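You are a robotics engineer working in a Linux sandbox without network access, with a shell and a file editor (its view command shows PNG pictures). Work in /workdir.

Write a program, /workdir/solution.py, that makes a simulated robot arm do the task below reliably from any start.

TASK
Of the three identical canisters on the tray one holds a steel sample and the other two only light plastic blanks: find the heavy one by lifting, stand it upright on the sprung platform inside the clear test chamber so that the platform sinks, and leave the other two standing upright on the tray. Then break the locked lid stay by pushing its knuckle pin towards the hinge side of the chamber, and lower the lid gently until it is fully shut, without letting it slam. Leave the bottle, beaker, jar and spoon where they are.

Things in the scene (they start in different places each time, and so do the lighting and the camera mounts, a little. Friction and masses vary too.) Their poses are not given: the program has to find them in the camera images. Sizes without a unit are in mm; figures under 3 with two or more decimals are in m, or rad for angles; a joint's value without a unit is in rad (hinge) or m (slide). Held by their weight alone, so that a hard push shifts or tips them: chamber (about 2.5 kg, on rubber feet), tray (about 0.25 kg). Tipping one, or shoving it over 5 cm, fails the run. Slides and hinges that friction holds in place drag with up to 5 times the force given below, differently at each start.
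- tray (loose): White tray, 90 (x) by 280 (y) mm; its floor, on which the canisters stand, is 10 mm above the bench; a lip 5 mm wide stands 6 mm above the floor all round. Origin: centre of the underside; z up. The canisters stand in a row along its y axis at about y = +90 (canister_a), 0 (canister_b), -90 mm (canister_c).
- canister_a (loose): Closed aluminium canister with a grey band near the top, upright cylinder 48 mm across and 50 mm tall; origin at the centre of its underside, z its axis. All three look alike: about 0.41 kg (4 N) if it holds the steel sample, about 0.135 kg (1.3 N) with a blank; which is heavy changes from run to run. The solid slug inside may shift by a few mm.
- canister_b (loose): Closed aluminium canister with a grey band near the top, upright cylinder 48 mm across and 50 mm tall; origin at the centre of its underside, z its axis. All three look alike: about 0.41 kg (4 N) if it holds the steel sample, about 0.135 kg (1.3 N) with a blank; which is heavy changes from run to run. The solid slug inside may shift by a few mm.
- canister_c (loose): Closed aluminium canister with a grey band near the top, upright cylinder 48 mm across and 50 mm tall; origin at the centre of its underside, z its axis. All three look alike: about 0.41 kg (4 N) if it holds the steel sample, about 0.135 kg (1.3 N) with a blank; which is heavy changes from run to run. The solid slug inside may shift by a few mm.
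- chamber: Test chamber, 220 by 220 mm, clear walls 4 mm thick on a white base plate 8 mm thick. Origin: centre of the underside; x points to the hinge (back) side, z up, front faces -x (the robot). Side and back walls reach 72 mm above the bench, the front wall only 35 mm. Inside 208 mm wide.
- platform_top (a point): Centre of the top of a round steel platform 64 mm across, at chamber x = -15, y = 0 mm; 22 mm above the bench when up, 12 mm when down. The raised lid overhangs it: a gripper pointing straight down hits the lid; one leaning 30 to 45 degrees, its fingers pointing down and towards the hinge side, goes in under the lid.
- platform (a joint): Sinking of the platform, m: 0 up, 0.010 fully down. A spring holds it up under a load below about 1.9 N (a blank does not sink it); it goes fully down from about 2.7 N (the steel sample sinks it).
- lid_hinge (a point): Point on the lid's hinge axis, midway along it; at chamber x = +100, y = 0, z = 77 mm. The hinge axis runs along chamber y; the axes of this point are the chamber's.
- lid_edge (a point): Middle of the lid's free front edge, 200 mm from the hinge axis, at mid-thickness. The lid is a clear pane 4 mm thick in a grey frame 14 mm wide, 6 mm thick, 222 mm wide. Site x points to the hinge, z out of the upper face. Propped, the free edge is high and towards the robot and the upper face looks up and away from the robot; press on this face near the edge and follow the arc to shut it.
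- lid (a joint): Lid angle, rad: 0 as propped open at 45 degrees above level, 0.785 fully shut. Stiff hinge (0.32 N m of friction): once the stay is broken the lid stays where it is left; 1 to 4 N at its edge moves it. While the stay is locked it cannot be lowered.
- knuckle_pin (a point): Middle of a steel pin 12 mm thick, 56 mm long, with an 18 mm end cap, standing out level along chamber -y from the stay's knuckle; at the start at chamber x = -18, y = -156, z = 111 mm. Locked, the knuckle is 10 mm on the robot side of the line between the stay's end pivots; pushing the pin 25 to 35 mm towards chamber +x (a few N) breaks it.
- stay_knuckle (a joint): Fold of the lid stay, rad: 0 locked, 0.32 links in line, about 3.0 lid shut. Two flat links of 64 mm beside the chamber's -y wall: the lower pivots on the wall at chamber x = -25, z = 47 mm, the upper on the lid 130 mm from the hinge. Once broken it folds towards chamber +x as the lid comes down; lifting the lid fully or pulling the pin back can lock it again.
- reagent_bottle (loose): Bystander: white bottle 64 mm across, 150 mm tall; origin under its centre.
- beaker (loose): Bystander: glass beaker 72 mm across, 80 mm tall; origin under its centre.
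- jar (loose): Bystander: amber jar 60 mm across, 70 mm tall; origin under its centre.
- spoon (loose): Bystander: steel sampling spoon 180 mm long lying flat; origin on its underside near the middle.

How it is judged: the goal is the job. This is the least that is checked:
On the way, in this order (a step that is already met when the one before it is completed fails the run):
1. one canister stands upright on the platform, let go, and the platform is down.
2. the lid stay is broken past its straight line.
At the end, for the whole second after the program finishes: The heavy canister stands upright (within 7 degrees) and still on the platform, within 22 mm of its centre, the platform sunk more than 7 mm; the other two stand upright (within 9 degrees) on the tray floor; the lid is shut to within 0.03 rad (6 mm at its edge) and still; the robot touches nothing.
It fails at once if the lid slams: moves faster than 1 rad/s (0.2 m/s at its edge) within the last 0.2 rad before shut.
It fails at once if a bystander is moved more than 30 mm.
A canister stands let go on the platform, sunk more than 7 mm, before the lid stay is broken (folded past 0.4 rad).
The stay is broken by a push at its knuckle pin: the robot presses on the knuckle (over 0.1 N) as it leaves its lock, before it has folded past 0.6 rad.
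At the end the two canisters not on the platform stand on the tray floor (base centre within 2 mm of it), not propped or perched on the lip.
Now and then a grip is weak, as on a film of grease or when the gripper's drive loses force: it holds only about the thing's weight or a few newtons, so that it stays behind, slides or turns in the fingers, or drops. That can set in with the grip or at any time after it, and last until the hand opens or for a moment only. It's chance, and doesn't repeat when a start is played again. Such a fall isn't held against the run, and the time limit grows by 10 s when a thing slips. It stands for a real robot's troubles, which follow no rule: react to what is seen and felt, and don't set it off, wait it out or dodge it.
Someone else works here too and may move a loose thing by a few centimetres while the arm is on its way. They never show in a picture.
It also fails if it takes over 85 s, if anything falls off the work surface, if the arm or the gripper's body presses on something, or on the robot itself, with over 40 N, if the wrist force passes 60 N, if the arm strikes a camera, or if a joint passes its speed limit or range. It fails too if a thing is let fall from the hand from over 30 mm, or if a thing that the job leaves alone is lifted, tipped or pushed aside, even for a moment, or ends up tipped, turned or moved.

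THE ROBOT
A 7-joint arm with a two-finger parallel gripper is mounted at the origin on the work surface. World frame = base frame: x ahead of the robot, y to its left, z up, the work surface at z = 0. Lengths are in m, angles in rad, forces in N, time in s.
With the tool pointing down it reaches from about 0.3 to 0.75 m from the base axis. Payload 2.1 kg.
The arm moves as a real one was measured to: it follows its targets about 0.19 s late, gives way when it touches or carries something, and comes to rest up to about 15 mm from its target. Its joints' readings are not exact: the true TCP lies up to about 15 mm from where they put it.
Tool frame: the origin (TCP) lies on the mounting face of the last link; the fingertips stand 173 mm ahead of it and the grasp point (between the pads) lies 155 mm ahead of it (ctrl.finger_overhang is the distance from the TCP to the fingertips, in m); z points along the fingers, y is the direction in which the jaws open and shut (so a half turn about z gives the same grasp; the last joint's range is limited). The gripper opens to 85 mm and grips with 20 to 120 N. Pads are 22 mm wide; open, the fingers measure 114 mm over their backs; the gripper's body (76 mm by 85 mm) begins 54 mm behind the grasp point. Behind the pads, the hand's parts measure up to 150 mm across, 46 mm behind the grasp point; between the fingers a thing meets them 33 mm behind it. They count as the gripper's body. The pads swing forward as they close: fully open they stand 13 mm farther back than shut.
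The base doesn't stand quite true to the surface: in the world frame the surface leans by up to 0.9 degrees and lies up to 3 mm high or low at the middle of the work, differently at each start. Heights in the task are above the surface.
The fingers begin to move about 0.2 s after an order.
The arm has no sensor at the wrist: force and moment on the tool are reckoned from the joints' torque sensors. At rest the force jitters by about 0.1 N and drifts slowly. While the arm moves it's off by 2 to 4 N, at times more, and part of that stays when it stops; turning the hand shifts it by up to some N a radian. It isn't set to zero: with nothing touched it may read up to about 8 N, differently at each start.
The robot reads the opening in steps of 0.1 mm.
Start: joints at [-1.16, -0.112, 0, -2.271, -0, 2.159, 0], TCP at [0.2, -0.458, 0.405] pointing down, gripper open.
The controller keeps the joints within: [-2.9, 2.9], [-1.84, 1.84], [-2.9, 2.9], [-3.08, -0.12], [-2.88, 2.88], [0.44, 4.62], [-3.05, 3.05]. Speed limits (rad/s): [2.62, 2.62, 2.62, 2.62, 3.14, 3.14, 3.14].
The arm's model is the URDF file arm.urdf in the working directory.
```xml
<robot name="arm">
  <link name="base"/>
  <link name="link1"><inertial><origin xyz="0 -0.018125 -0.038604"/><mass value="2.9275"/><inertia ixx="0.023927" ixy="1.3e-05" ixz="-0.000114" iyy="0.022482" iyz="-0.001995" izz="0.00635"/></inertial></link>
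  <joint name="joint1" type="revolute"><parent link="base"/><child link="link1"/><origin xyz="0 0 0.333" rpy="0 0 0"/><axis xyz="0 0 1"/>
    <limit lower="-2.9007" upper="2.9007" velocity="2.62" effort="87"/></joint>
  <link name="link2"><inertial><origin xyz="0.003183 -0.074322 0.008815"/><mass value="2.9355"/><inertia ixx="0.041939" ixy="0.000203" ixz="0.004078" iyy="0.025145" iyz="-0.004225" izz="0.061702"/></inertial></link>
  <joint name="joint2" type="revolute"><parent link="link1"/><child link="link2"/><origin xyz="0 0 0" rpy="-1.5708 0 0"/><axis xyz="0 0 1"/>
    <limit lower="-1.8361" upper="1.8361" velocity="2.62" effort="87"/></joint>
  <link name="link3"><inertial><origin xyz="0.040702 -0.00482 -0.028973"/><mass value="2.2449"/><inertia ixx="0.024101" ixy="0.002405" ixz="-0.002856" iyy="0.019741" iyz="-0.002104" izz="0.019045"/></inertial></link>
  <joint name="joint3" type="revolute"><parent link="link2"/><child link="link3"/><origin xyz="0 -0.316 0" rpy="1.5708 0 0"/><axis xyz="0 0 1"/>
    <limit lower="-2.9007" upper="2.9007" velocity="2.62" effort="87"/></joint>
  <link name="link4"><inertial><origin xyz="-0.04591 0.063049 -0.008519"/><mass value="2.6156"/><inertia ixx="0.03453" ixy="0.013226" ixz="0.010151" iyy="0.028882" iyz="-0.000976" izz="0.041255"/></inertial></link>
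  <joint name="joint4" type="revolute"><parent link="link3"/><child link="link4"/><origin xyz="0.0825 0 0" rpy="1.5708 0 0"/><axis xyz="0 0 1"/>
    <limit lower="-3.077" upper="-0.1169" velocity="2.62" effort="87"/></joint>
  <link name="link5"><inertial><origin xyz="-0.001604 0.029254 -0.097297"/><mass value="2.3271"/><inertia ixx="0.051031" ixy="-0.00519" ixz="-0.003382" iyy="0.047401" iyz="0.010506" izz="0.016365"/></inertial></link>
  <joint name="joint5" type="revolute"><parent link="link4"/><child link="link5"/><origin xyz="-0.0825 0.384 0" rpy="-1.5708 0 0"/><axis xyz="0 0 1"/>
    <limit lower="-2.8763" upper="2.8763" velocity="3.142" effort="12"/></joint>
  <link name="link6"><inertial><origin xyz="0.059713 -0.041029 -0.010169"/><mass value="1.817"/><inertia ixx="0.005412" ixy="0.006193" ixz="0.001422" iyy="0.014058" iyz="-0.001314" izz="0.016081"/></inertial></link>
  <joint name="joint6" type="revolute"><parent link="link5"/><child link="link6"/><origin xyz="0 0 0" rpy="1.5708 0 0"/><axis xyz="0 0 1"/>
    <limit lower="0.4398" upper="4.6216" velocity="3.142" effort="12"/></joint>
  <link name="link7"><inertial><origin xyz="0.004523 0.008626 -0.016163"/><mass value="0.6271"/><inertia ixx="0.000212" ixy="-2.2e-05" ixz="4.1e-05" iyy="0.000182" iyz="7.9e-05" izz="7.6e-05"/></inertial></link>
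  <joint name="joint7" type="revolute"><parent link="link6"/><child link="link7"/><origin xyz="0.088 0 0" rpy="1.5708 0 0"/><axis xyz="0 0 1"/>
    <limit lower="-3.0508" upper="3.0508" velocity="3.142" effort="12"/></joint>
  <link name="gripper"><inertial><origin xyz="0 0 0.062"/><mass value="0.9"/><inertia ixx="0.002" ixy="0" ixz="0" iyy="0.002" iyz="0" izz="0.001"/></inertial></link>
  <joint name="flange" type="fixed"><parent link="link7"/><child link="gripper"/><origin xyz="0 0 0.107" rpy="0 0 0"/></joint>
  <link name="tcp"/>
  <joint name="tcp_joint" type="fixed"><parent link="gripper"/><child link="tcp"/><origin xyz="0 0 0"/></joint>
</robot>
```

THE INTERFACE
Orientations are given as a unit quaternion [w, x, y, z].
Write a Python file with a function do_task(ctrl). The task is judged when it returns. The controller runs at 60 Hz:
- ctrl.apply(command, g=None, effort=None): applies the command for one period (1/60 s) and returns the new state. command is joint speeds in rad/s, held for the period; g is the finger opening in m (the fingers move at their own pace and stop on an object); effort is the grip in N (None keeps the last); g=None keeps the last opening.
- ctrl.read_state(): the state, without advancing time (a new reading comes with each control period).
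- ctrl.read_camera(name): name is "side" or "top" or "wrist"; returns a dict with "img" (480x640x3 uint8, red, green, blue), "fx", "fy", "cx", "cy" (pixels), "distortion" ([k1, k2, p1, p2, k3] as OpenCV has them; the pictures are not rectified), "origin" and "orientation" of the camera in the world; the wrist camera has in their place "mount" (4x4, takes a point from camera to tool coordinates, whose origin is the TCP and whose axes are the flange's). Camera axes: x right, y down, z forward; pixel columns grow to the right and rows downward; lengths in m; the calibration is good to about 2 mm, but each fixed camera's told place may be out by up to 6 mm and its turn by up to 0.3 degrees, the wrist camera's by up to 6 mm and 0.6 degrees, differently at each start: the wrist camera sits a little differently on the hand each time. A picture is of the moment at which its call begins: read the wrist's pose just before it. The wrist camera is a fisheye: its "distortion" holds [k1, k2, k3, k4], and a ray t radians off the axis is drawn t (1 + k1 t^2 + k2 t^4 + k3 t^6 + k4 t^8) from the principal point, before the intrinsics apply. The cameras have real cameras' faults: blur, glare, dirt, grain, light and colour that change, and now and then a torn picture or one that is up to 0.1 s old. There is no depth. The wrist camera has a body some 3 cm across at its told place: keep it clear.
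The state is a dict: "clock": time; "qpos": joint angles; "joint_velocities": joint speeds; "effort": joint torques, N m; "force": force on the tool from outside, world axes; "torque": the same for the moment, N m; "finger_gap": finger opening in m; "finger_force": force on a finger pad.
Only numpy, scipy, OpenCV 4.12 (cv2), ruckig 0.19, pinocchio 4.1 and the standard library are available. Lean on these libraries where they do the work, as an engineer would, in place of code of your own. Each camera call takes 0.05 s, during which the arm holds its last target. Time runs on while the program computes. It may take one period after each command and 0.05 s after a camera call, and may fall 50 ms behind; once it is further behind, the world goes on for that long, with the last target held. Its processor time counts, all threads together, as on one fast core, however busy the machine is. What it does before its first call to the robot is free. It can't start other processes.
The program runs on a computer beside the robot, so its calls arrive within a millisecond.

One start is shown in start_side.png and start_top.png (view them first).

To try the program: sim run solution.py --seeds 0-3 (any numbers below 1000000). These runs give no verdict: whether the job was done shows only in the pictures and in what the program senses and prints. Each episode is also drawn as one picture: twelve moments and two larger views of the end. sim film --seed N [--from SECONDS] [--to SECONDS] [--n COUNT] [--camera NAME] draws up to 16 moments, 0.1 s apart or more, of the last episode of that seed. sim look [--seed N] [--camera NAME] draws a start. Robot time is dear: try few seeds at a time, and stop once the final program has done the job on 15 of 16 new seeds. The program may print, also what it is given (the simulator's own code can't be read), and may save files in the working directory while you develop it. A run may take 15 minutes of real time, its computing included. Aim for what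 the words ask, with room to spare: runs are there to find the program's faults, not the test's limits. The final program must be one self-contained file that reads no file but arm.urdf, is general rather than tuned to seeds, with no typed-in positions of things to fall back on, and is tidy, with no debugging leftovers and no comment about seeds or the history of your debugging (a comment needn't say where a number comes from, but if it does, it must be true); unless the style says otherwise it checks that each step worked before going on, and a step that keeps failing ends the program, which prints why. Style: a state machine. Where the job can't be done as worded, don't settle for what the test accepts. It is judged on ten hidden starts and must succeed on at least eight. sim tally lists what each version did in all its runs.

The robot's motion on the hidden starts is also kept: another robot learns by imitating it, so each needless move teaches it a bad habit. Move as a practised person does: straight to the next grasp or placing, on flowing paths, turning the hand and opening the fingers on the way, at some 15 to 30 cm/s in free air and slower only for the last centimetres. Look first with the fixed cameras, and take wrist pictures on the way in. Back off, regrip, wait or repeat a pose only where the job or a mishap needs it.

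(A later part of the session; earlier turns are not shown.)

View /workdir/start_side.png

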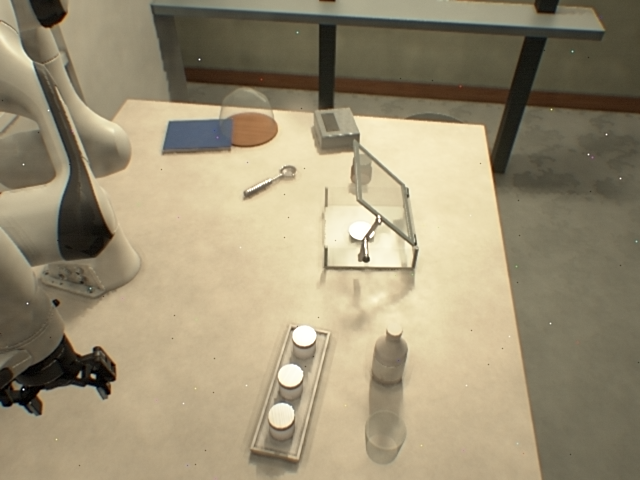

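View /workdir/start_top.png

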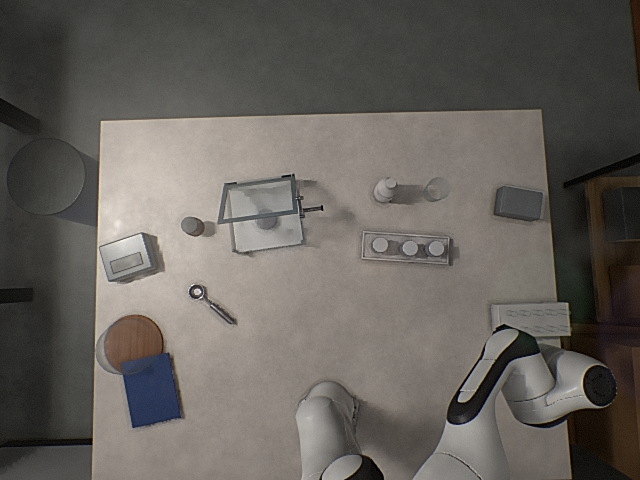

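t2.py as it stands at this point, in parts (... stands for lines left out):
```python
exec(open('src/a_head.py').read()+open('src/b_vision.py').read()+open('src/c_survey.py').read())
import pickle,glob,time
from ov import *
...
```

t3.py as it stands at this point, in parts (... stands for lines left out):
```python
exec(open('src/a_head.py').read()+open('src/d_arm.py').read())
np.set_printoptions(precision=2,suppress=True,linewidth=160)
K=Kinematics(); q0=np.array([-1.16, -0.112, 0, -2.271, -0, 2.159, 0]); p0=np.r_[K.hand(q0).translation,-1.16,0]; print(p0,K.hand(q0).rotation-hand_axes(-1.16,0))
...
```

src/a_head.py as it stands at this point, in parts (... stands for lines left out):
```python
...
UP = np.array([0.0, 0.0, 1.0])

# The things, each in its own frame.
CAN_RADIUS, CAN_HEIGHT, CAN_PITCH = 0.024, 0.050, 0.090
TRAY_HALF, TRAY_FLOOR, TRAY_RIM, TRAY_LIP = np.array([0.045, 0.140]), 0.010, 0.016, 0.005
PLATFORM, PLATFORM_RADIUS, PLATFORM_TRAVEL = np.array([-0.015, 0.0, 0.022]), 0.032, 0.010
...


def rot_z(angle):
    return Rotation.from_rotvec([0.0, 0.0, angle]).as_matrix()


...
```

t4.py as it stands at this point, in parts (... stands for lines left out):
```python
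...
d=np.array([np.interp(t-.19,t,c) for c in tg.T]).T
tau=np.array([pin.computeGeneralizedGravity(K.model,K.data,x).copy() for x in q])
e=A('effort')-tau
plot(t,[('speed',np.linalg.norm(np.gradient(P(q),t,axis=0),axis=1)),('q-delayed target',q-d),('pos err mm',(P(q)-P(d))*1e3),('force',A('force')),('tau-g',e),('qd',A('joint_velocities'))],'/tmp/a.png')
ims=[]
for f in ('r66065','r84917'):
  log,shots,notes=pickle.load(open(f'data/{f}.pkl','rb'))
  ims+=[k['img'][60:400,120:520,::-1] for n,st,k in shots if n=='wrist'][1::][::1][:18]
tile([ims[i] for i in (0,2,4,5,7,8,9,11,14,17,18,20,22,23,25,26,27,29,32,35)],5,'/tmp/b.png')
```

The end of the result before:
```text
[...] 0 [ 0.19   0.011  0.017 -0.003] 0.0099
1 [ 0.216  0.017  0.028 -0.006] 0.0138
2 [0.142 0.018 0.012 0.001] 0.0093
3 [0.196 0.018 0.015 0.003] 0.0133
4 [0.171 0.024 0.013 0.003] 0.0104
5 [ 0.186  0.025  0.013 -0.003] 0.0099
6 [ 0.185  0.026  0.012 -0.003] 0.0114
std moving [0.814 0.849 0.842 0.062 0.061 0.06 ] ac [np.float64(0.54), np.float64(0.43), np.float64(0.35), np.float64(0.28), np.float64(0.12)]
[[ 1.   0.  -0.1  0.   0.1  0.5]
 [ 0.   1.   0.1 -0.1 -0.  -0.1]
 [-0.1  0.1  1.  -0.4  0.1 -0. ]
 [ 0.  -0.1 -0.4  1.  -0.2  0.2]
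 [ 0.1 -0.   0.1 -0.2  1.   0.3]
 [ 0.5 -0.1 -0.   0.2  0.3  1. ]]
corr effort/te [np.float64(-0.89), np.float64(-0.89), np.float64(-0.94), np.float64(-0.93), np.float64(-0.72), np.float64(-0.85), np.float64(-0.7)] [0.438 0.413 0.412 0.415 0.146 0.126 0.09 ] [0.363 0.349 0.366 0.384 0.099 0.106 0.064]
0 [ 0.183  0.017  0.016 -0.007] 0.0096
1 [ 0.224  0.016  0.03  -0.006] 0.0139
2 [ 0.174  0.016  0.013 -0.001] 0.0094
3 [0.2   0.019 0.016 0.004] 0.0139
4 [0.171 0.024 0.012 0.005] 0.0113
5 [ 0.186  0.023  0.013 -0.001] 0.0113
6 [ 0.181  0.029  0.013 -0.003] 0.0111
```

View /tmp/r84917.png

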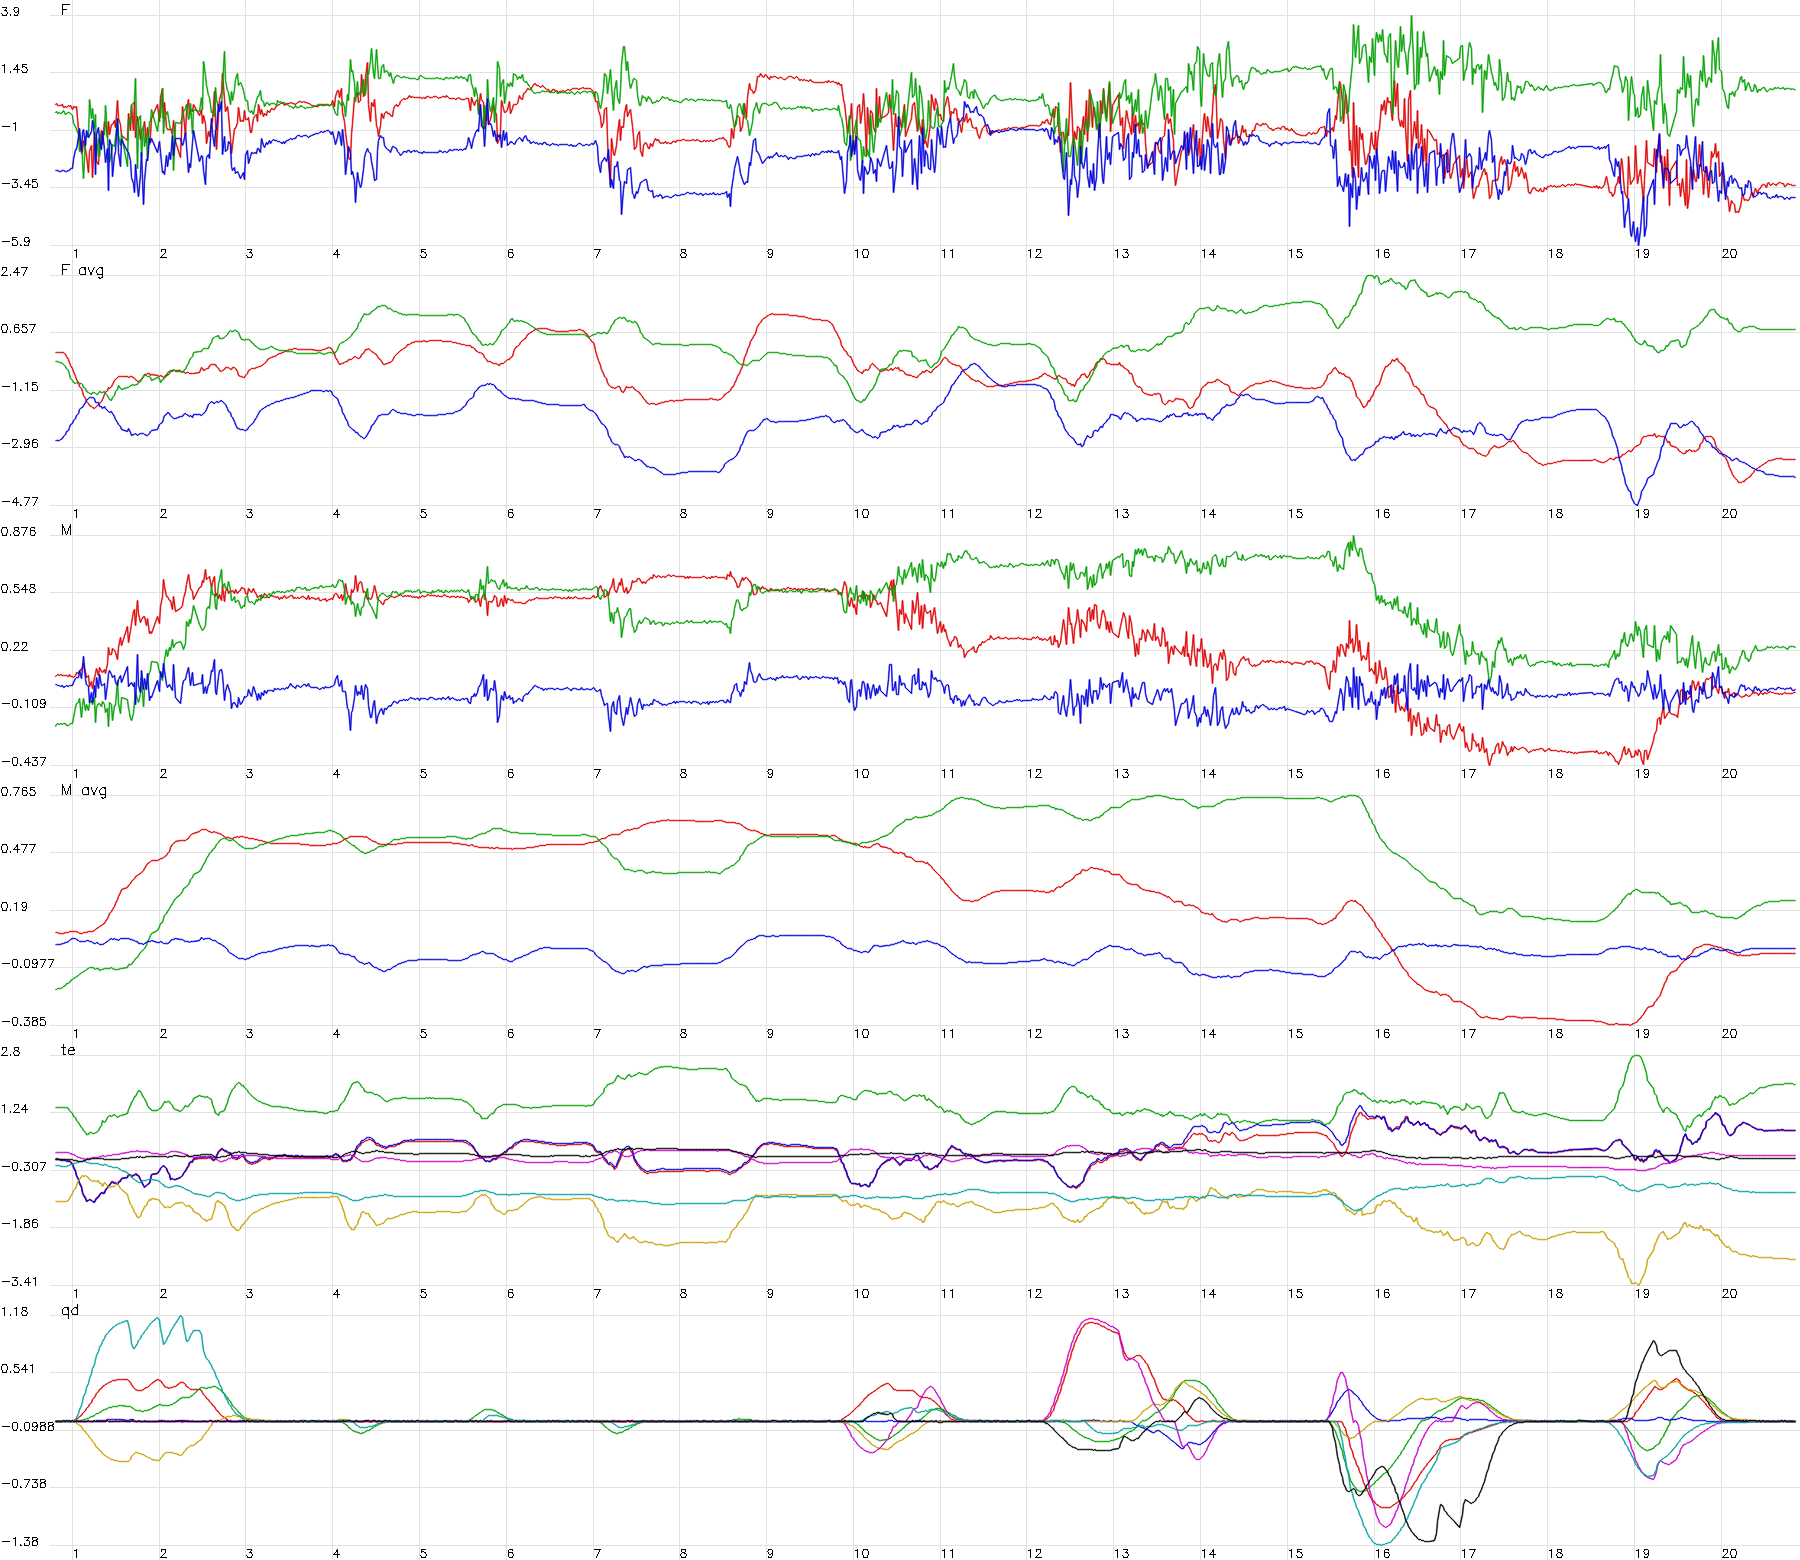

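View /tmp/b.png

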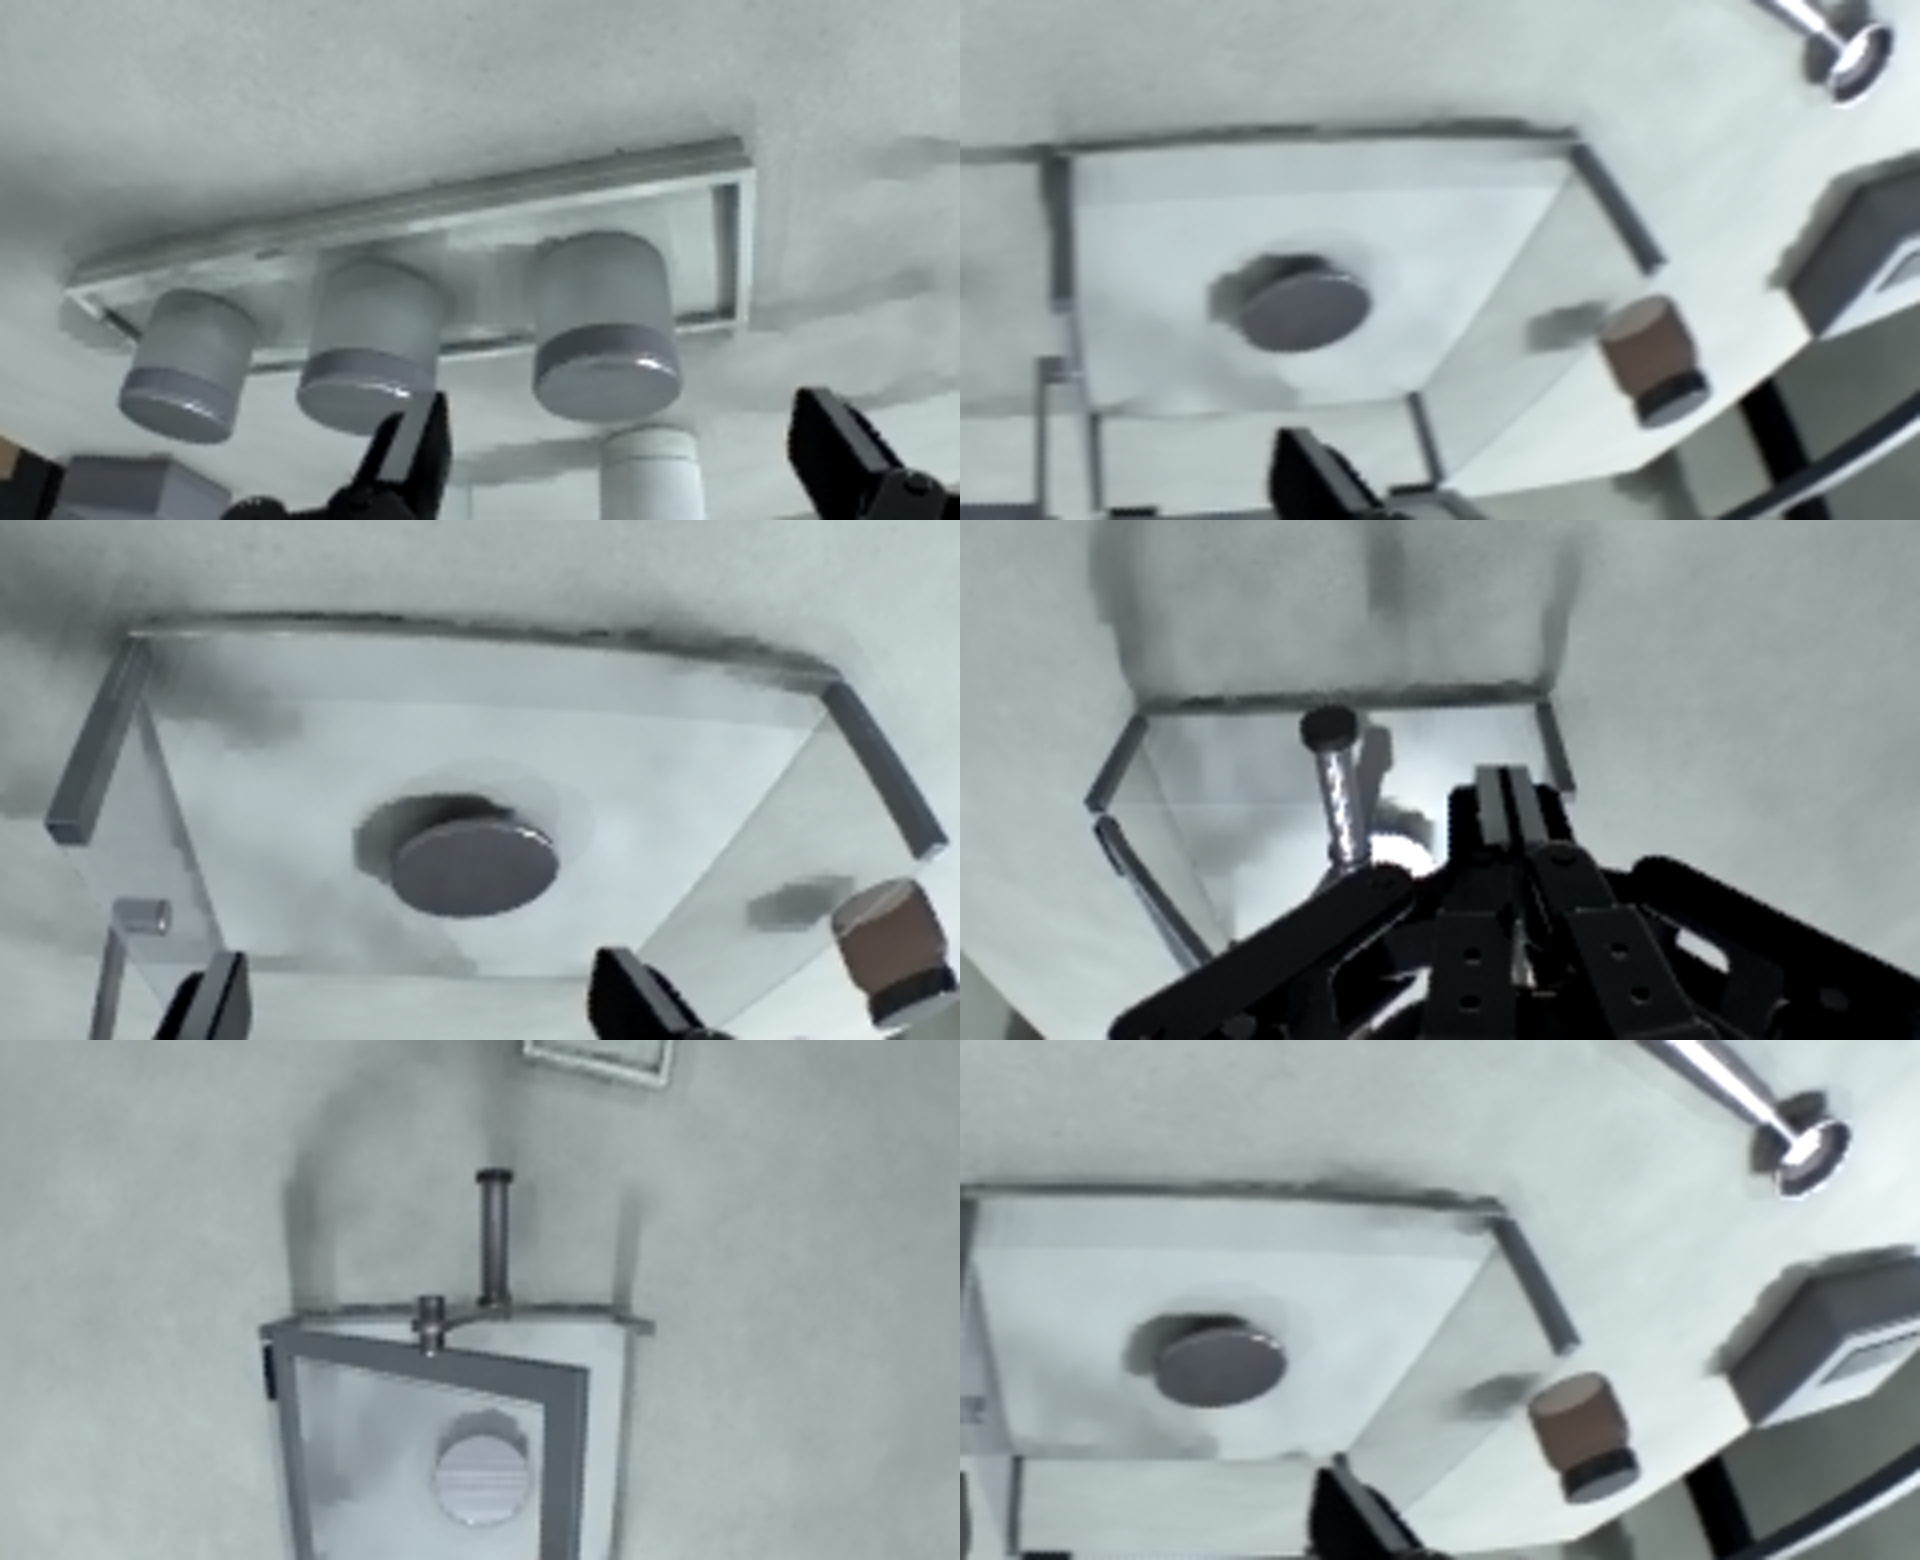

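```bash
cd /workdir; python3 - <<'E'
s=open('src/b_vision.py').read()
s=s.replace('''        self._fields = {}

''','''        self._fields = {}
        self.hidden = None

''',1)
s=s.replace('''    def edge_field(''','''    def hide(self, points):
        """Disregard whatever lies behind the hull of these points."""
        self.hidden = np.zeros(self.gx.shape, np.uint8)
        cv2.fillConvexPoly(self.hidden, cv2.convexHull(self.project(points).astype(np.int32)), 1)

    def shows(self, pixels):
        shown = np.all((pixels > 0) & (pixels < self.gx.shape[::-1]), axis=1)
        if self.hidden is not None:
            shown &= sample(self.hidden, pixels[None])[0] == 0
        return shown

    def edge_field(''')
s=s.replace('''        self.pixels = pixels
        self.normals = unit(ahead - pixels)[:, ::-1] * [1, -1]
        self.slopes = (np.array(moved) - pixels) / 1e-4
''','''        shown = view.shows(pixels)
        if shown.sum() < 8:
            shown[:] = True
        self.pixels = pixels[shown]
        self.normals = unit(ahead - pixels)[shown, ::-1] * [1, -1]
        self.slopes = (np.array(moved) - pixels)[:, shown] / 1e-4
''')
a=s.index("def pin_parts");b=s.index("def tray_model")
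s=s[:a]+'''def pin_parts(centre, eye):
    half = np.array([0.0, PIN_LENGTH / 2 - 0.003, 0.0])
    cap = arc(np.zeros(3), 0.009, np.linspace(0, 2 * np.pi, 8, endpoint=False))[:, [0, 2, 1, 3, 5, 4]]
    cap[:, :3] += centre - [0, PIN_LENGTH / 2 + 0.002, 0]
    return [bar(centre - half, centre + half, eye, 6, radius=PIN_RADIUS), cap]


def body_parts(eye):
    """The corner posts and the edges of the base plate that face the eye."""
    section = np.array([[0.003, 0, 0], [0, 0.003, 0]])
    parts = [bar([x, y, 0.012], [x, y, 0.070], eye, 6, section) for x, y in product((-0.107, 0.107), repeat=2)]
    if eye[0] < -0.11:
        parts.append(line([-0.11, -0.1, 0.008], [-0.11, 0.1, 0.008], 12))
    if eye[1] < -0.11:
        parts.append(line([-0.1, -0.11, 0.008], [0.1, -0.11, 0.008], 12))
    return parts


def chamber_model(frame, eye):
    """The empty chamber with its lid propped; parameters (x, y, z, yaw)."""
    eye = to_local(frame, eye)
    platform = arc(PLATFORM, PLATFORM_RADIUS, np.linspace(0, 2 * np.pi, 24, endpoint=False))
    return placed(frame, lid_parts(0.0, eye) + body_parts(eye) + pin_parts(PIN, eye) + [platform])


'''+s[b:]
s=s.replace('''             arc(base, CAN_RADIUS, bearing + graze * np.linspace(-0.85, 0.85, 8))]''','''             arc(base, CAN_RADIUS, near_side), arc(base + CAN_BAND * UP, CAN_RADIUS, near_side)]''')
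s=s.replace('''    parts = [arc(base + CAN_HEIGHT''','''    near_side = bearing + graze * np.linspace(-0.85, 0.85, 8)
    parts = [arc(base + CAN_HEIGHT''')
open('src/b_vision.py','w').write(s)
s=open('src/a_head.py').read()
s=s.replace("CAN_HEIGHT, CAN_PITCH = 0.024, 0.050, 0.090","CAN_HEIGHT, CAN_BAND, CAN_PITCH = 0.024, 0.050, 0.038, 0.090")
s=s.replace('''    return Rotation.from_rotvec([0.0, 0.0, angle]).as_matrix()''','''    return pin.exp3(angle * UP)''')
open('src/a_head.py','w').write(s)
E
cat >> src/c_survey.py <<'E'
def search(view, model, params, tiles, steps, spread):
    """Try the steps about each tile's centre, then close in on the best of all."""
    params, _ = max((best_step(view, model, params + tile, steps, 1.5) for tile in tiles), key=lambda match: match[1])
    params, _ = best_step(view, model, params, steps / 2, 0.7)
    return refine(view, model, params, spread)


E
cat > t6.py <<'E'
from lib import *
HULL=np.array([[x,s*y,z] for s in (-1,1) for x,y,z in [(-.02,.08,.05),(-.02,.08,.115),(-.012,.058,.165),(-.038,.045,0.03),(.03,.045,0)]])
ims=[];im2=[]
for f in ('r66065','r84917'):
  log,shots,notes=pickle.load(open(f'data/{f}.pkl','rb')); ch,tr,cans=notes[0]
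  W=[(st,k) for n,st,k in shots if n=='wrist']; shift=match_pads(W[0][1])[0]; print('shift',shift*1e3)
  for i,(st,k) in enumerate(W[1:],1):
    t=time.process_time(); T=campose(st,k,shift); v=View(k,T)
    if i<9:
      r=[search(v,can_model,c,grid(span(.02,.04),[0],span(.008,.008)),grid(span(.036,.003),span(.036,.003),[0]),[.02]*3) for c in cans]
      print(i,[((b-c)*1e3,round(s,2)) for (b,s),c in zip(r,cans)],round(time.process_time()-t,3))
      if i in (3,5,8): ims.append(overlay(k,v,[(can_model,b) for b,s in r],s=5,margin=10))
    else:
      H=T@np.linalg.inv(k['mount']); v.hide(HULL@H[:3,:3].T+H[:3,3])
      p,s=search(v,chamber_model,ch,grid(span(.026,.026),span(.026,.026),[0],[0]),grid(span(.012,.004),span(.012,.004),span(.012,.004),span(.08,.04)),[.02]*3+[.1])
      print(i,(p-ch)*1e3,round(s,2),round(time.process_time()-t,3))
      if i in (9,12,15,18): im2.append(overlay(k,v,[(chamber_model,p)],s=3,box=(190,140,500,370)))
tile(ims,2,'/tmp/a.png');tile(im2,2,'/tmp/b.png')
E
python3 t6.py | sed 's/array//g'
```

View /tmp/a.png

View /tmp/b.png

```text
shift [ 0.9  1.  -5.9]
1 [(([ 3.4, -7.6, -7.8]), 0.52), (([ 0.3, -7.7, -7.6]), 0.46), (([  4.3,  -4.3, -13.5]), 0.63)] 0.029
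2 [(([ 4. , -6.8, -4.1]), 0.54), (([ 4.1, -6.2, -6.6]), 0.48), (([  6.7,  -3. , -10.7]), 0.63)] 0.025
3 [(([ 5.3, -5.9, -2.4]), 0.62), (([ 7.6, -5.5, -5.9]), 0.6), (([ 8.4, -2. , -8.7]), 0.63)] 0.025
4 [(([ 5.6, -4.5, -0.5]), 0.57), (([ 8.8, -4.7, -4.5]), 0.58), (([ 9.7, -1.8, -6.7]), 0.66)] 0.026
5 [(([ 8. , -4.3, -0.5]), 0.65), (([ 8.8, -3.6, -2.5]), 0.63), (([ 9.4, -1.6, -4.4]), 0.7)] 0.023
6 [(([ 9.6, -2.4,  0.9]), 0.59), (([10. , -2.2, -0.8]), 0.6), (([10.3, -1. , -1.4]), 0.63)] 0.024
7 [(([11. , -2.7,  0.8]), 0.71), (([ 9.8, -0.9,  0.3]), 0.46), (([10.9, -0.6, -0.9]), 0.63)] 0.023
8 [(([10.8, -2.2,  1.3]), 0.67), (([10.6, -2. , -0. ]), 0.38), (([11.3, -0.8, -0.7]), 0.63)] 0.024
9 [-4.3 26.5 -1.4 14.5] 0.78 0.072
10 [-3.9 26.   0.8 12.2] 0.86 0.06
11 [-4.1 26.4  2.4  5.9] 0.85 0.064
12 [-4.7 27.   1.6  6.8] 0.74 0.06
13 [-11.2  31.1  -9.3  90.3] 0.85 0.06
14 [ -7.7  34.3 -15.5  57.6] 0.89 0.065
15 [ -3.8  25.1  -0.8 -16.2] 0.79 0.059
16 [-4.4 23.6 -4.9 16.4] 0.68 0.063
17 [-2.2 23.8 -2.6 -5.2] 0.69 0.069
18 [-2.8 23.2 -0.7  0.6] 0.63 0.068
shift [ 5.9  0.2 -2.9]
1 [(([ 1.4, -8.8, -3.3]), 0.56), (([-0.6, -9. , -3. ]), 0.63), (([ 5.5, -6.3, -8.6]), 0.64)] 0.023
2 [(([ 2.9, -7.5, -1.9]), 0.63), (([ 2.2, -7.4, -2.9]), 0.63), (([ 5.2, -6.4, -5.3]), 0.66)] 0.023
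3 [(([ 2. , -6.5,  1. ]), 0.63), (([ 3. , -6.9, -1.3]), 0.65), (([ 5.3, -6.7, -3.1]), 0.66)] 0.022
4 [(([ 3.8, -5.6,  0.9]), 0.68), (([ 4.9, -6.1, -1.2]), 0.66), (([ 5.3, -6.5, -1.3]), 0.64)] 0.023
5 [(([ 5.5, -5.1,  0.2]), 0.69), (([ 4.6, -5.5,  0.1]), 0.62), (([ 8.1, -4.9, -0.7]), 0.69)] 0.022
6 [(([ 7.7, -5.2, -0.7]), 0.56), (([ 6.3, -4.9,  0.2]), 0.6), (([10. , -4.3, -0.5]), 0.67)] 0.023
7 [(([10.2, -5.7, -0.3]), 0.68), (([ 8.5, -4.3, -0.3]), 0.63), (([ 8.7, -4.5,  0.4]), 0.59)] 0.023
8 [(([ 9.4, -3.3,  0.6]), 0.69), (([ 9.1, -4.2, -0.1]), 0.48), (([ 6.5, -3.7,  2. ]), 0.61)] 0.025
9 [19.2 -9.4  3.4 22.1] 0.75 0.063
10 [21.5 -7.9  4.4 55. ] 0.83 0.057
11 [ 18.9 -10.    5.3  14.5] 0.8 0.06
12 [19.4 -9.5  3.1 11.5] 0.78 0.061
13 [ 25.3 -11.3  -3.3   1. ] 0.74 0.058
14 [ 22.8 -10.8  -4.    5.7] 0.77 0.057
15 [ 18.9 -12.9  -1.1   2.6] 0.77 0.056
16 [ 18.9 -13.6  -1.    5.4] 0.76 0.059
17 [ 20.5 -13.7  -1.9   0.7] 0.63 0.062
18 [ 17.1 -16.5   6.8  15.8] 0.58 0.064
```

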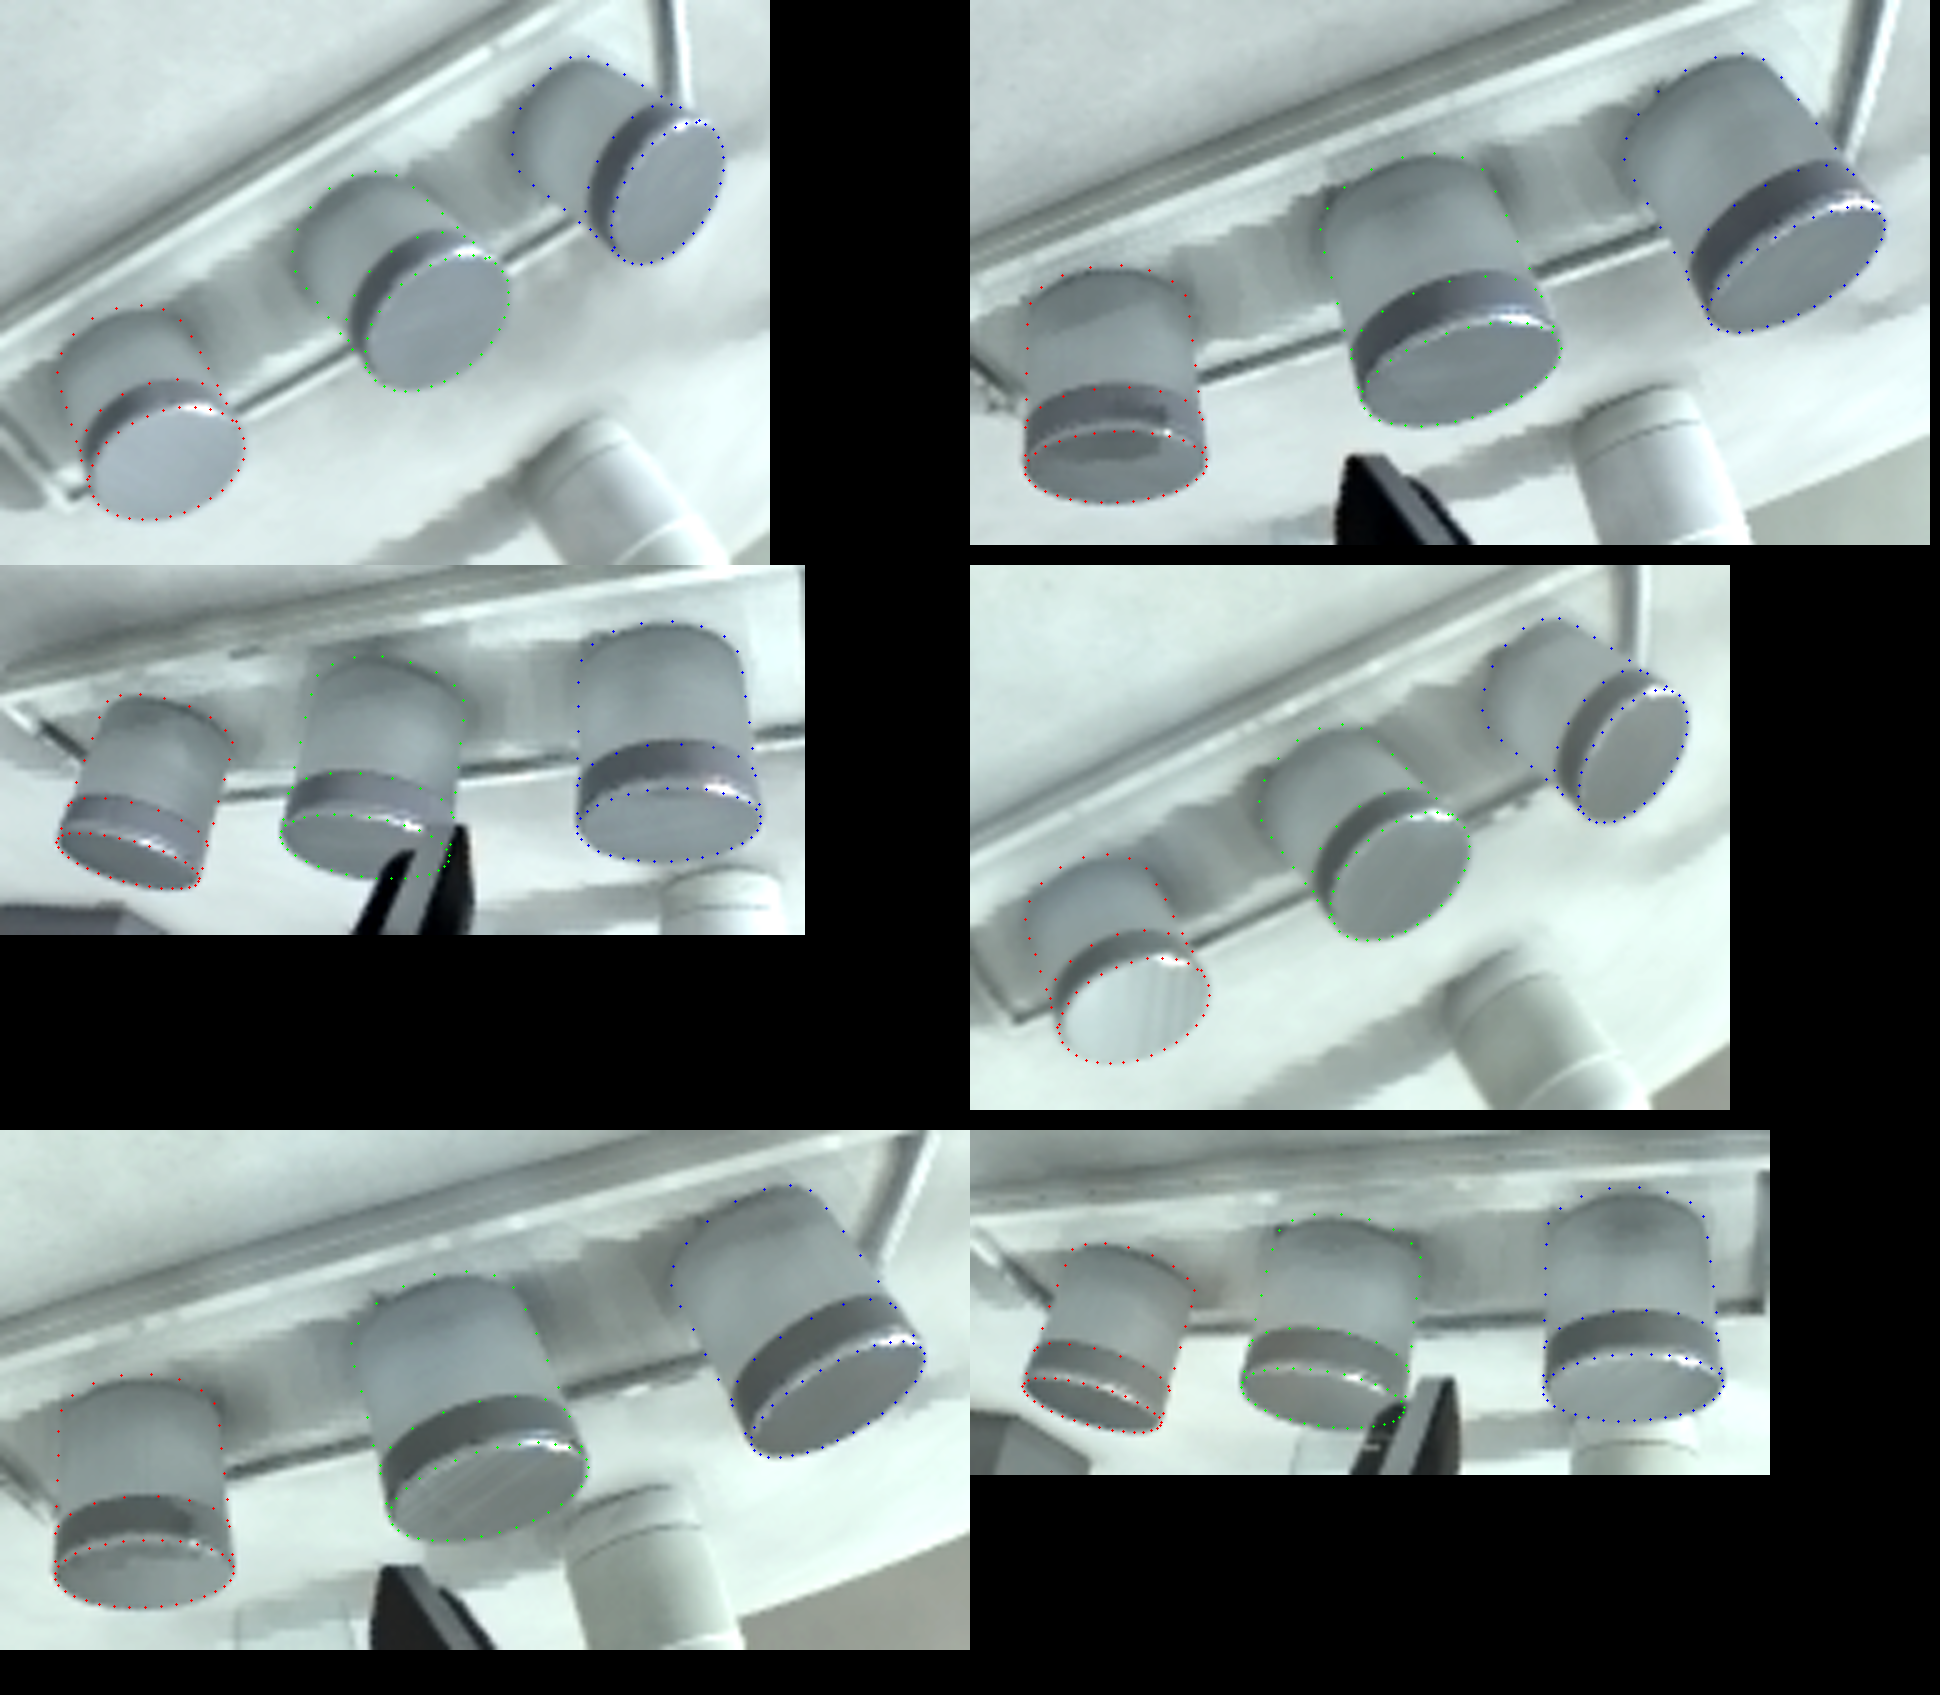

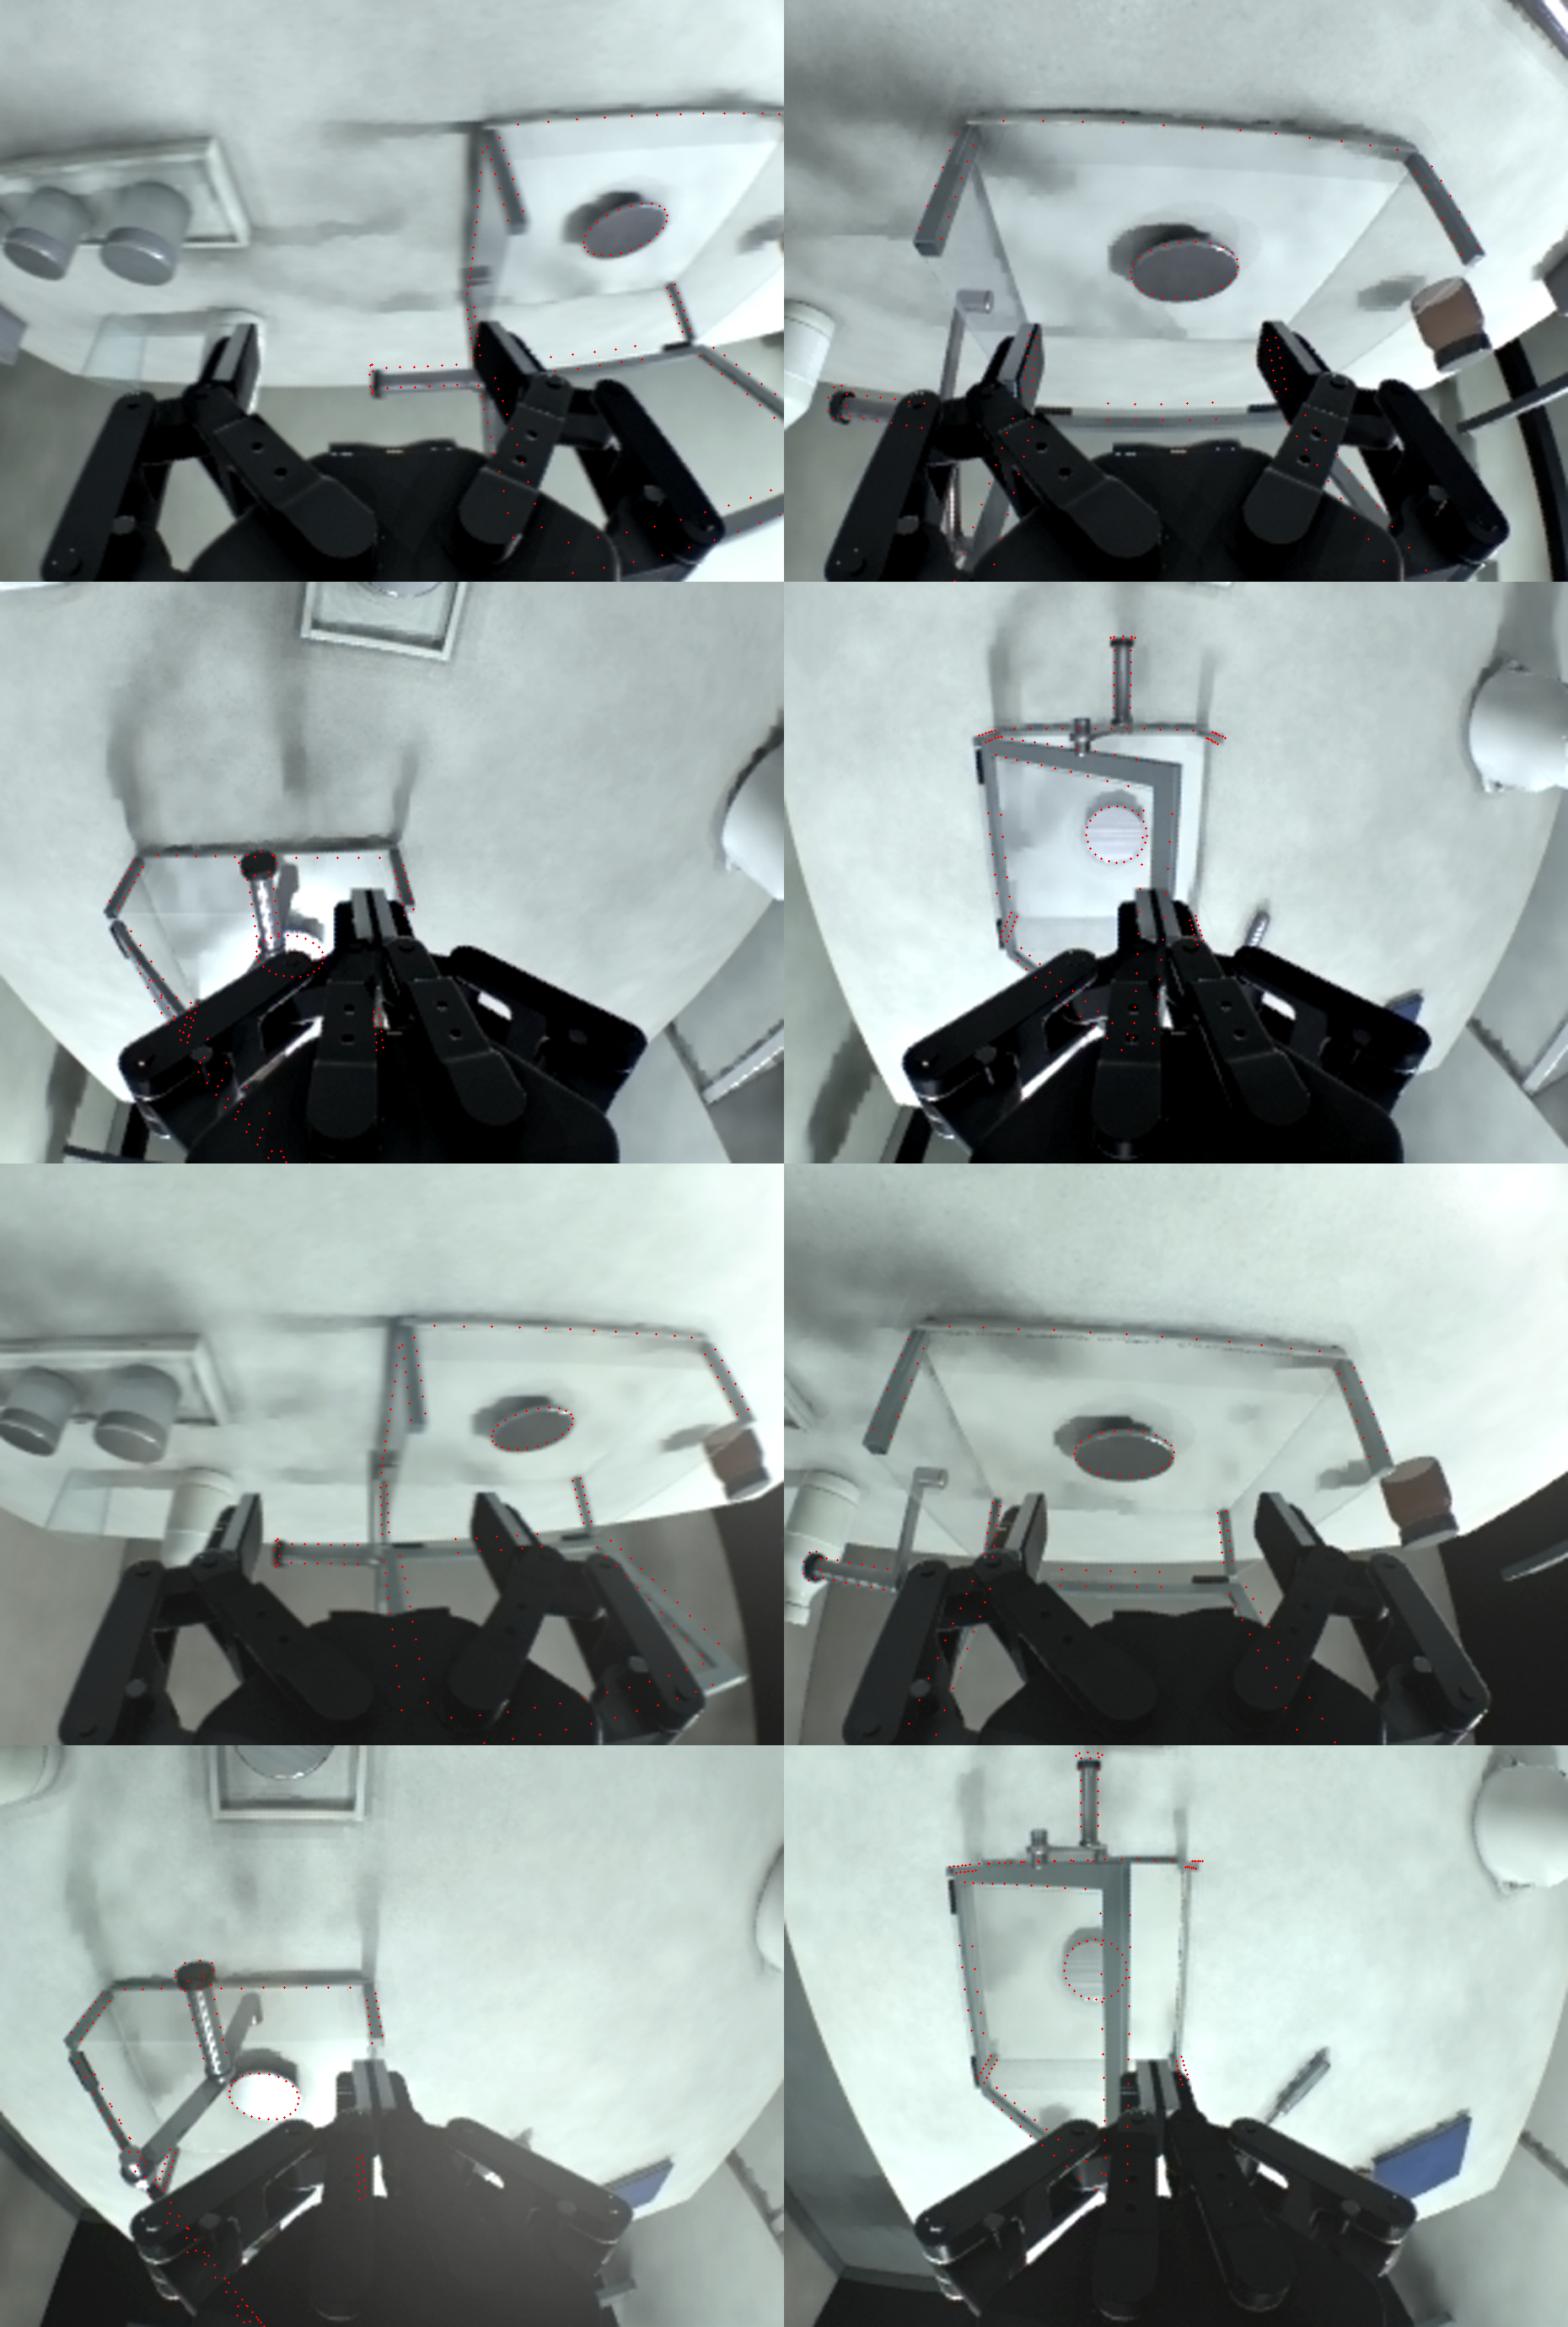

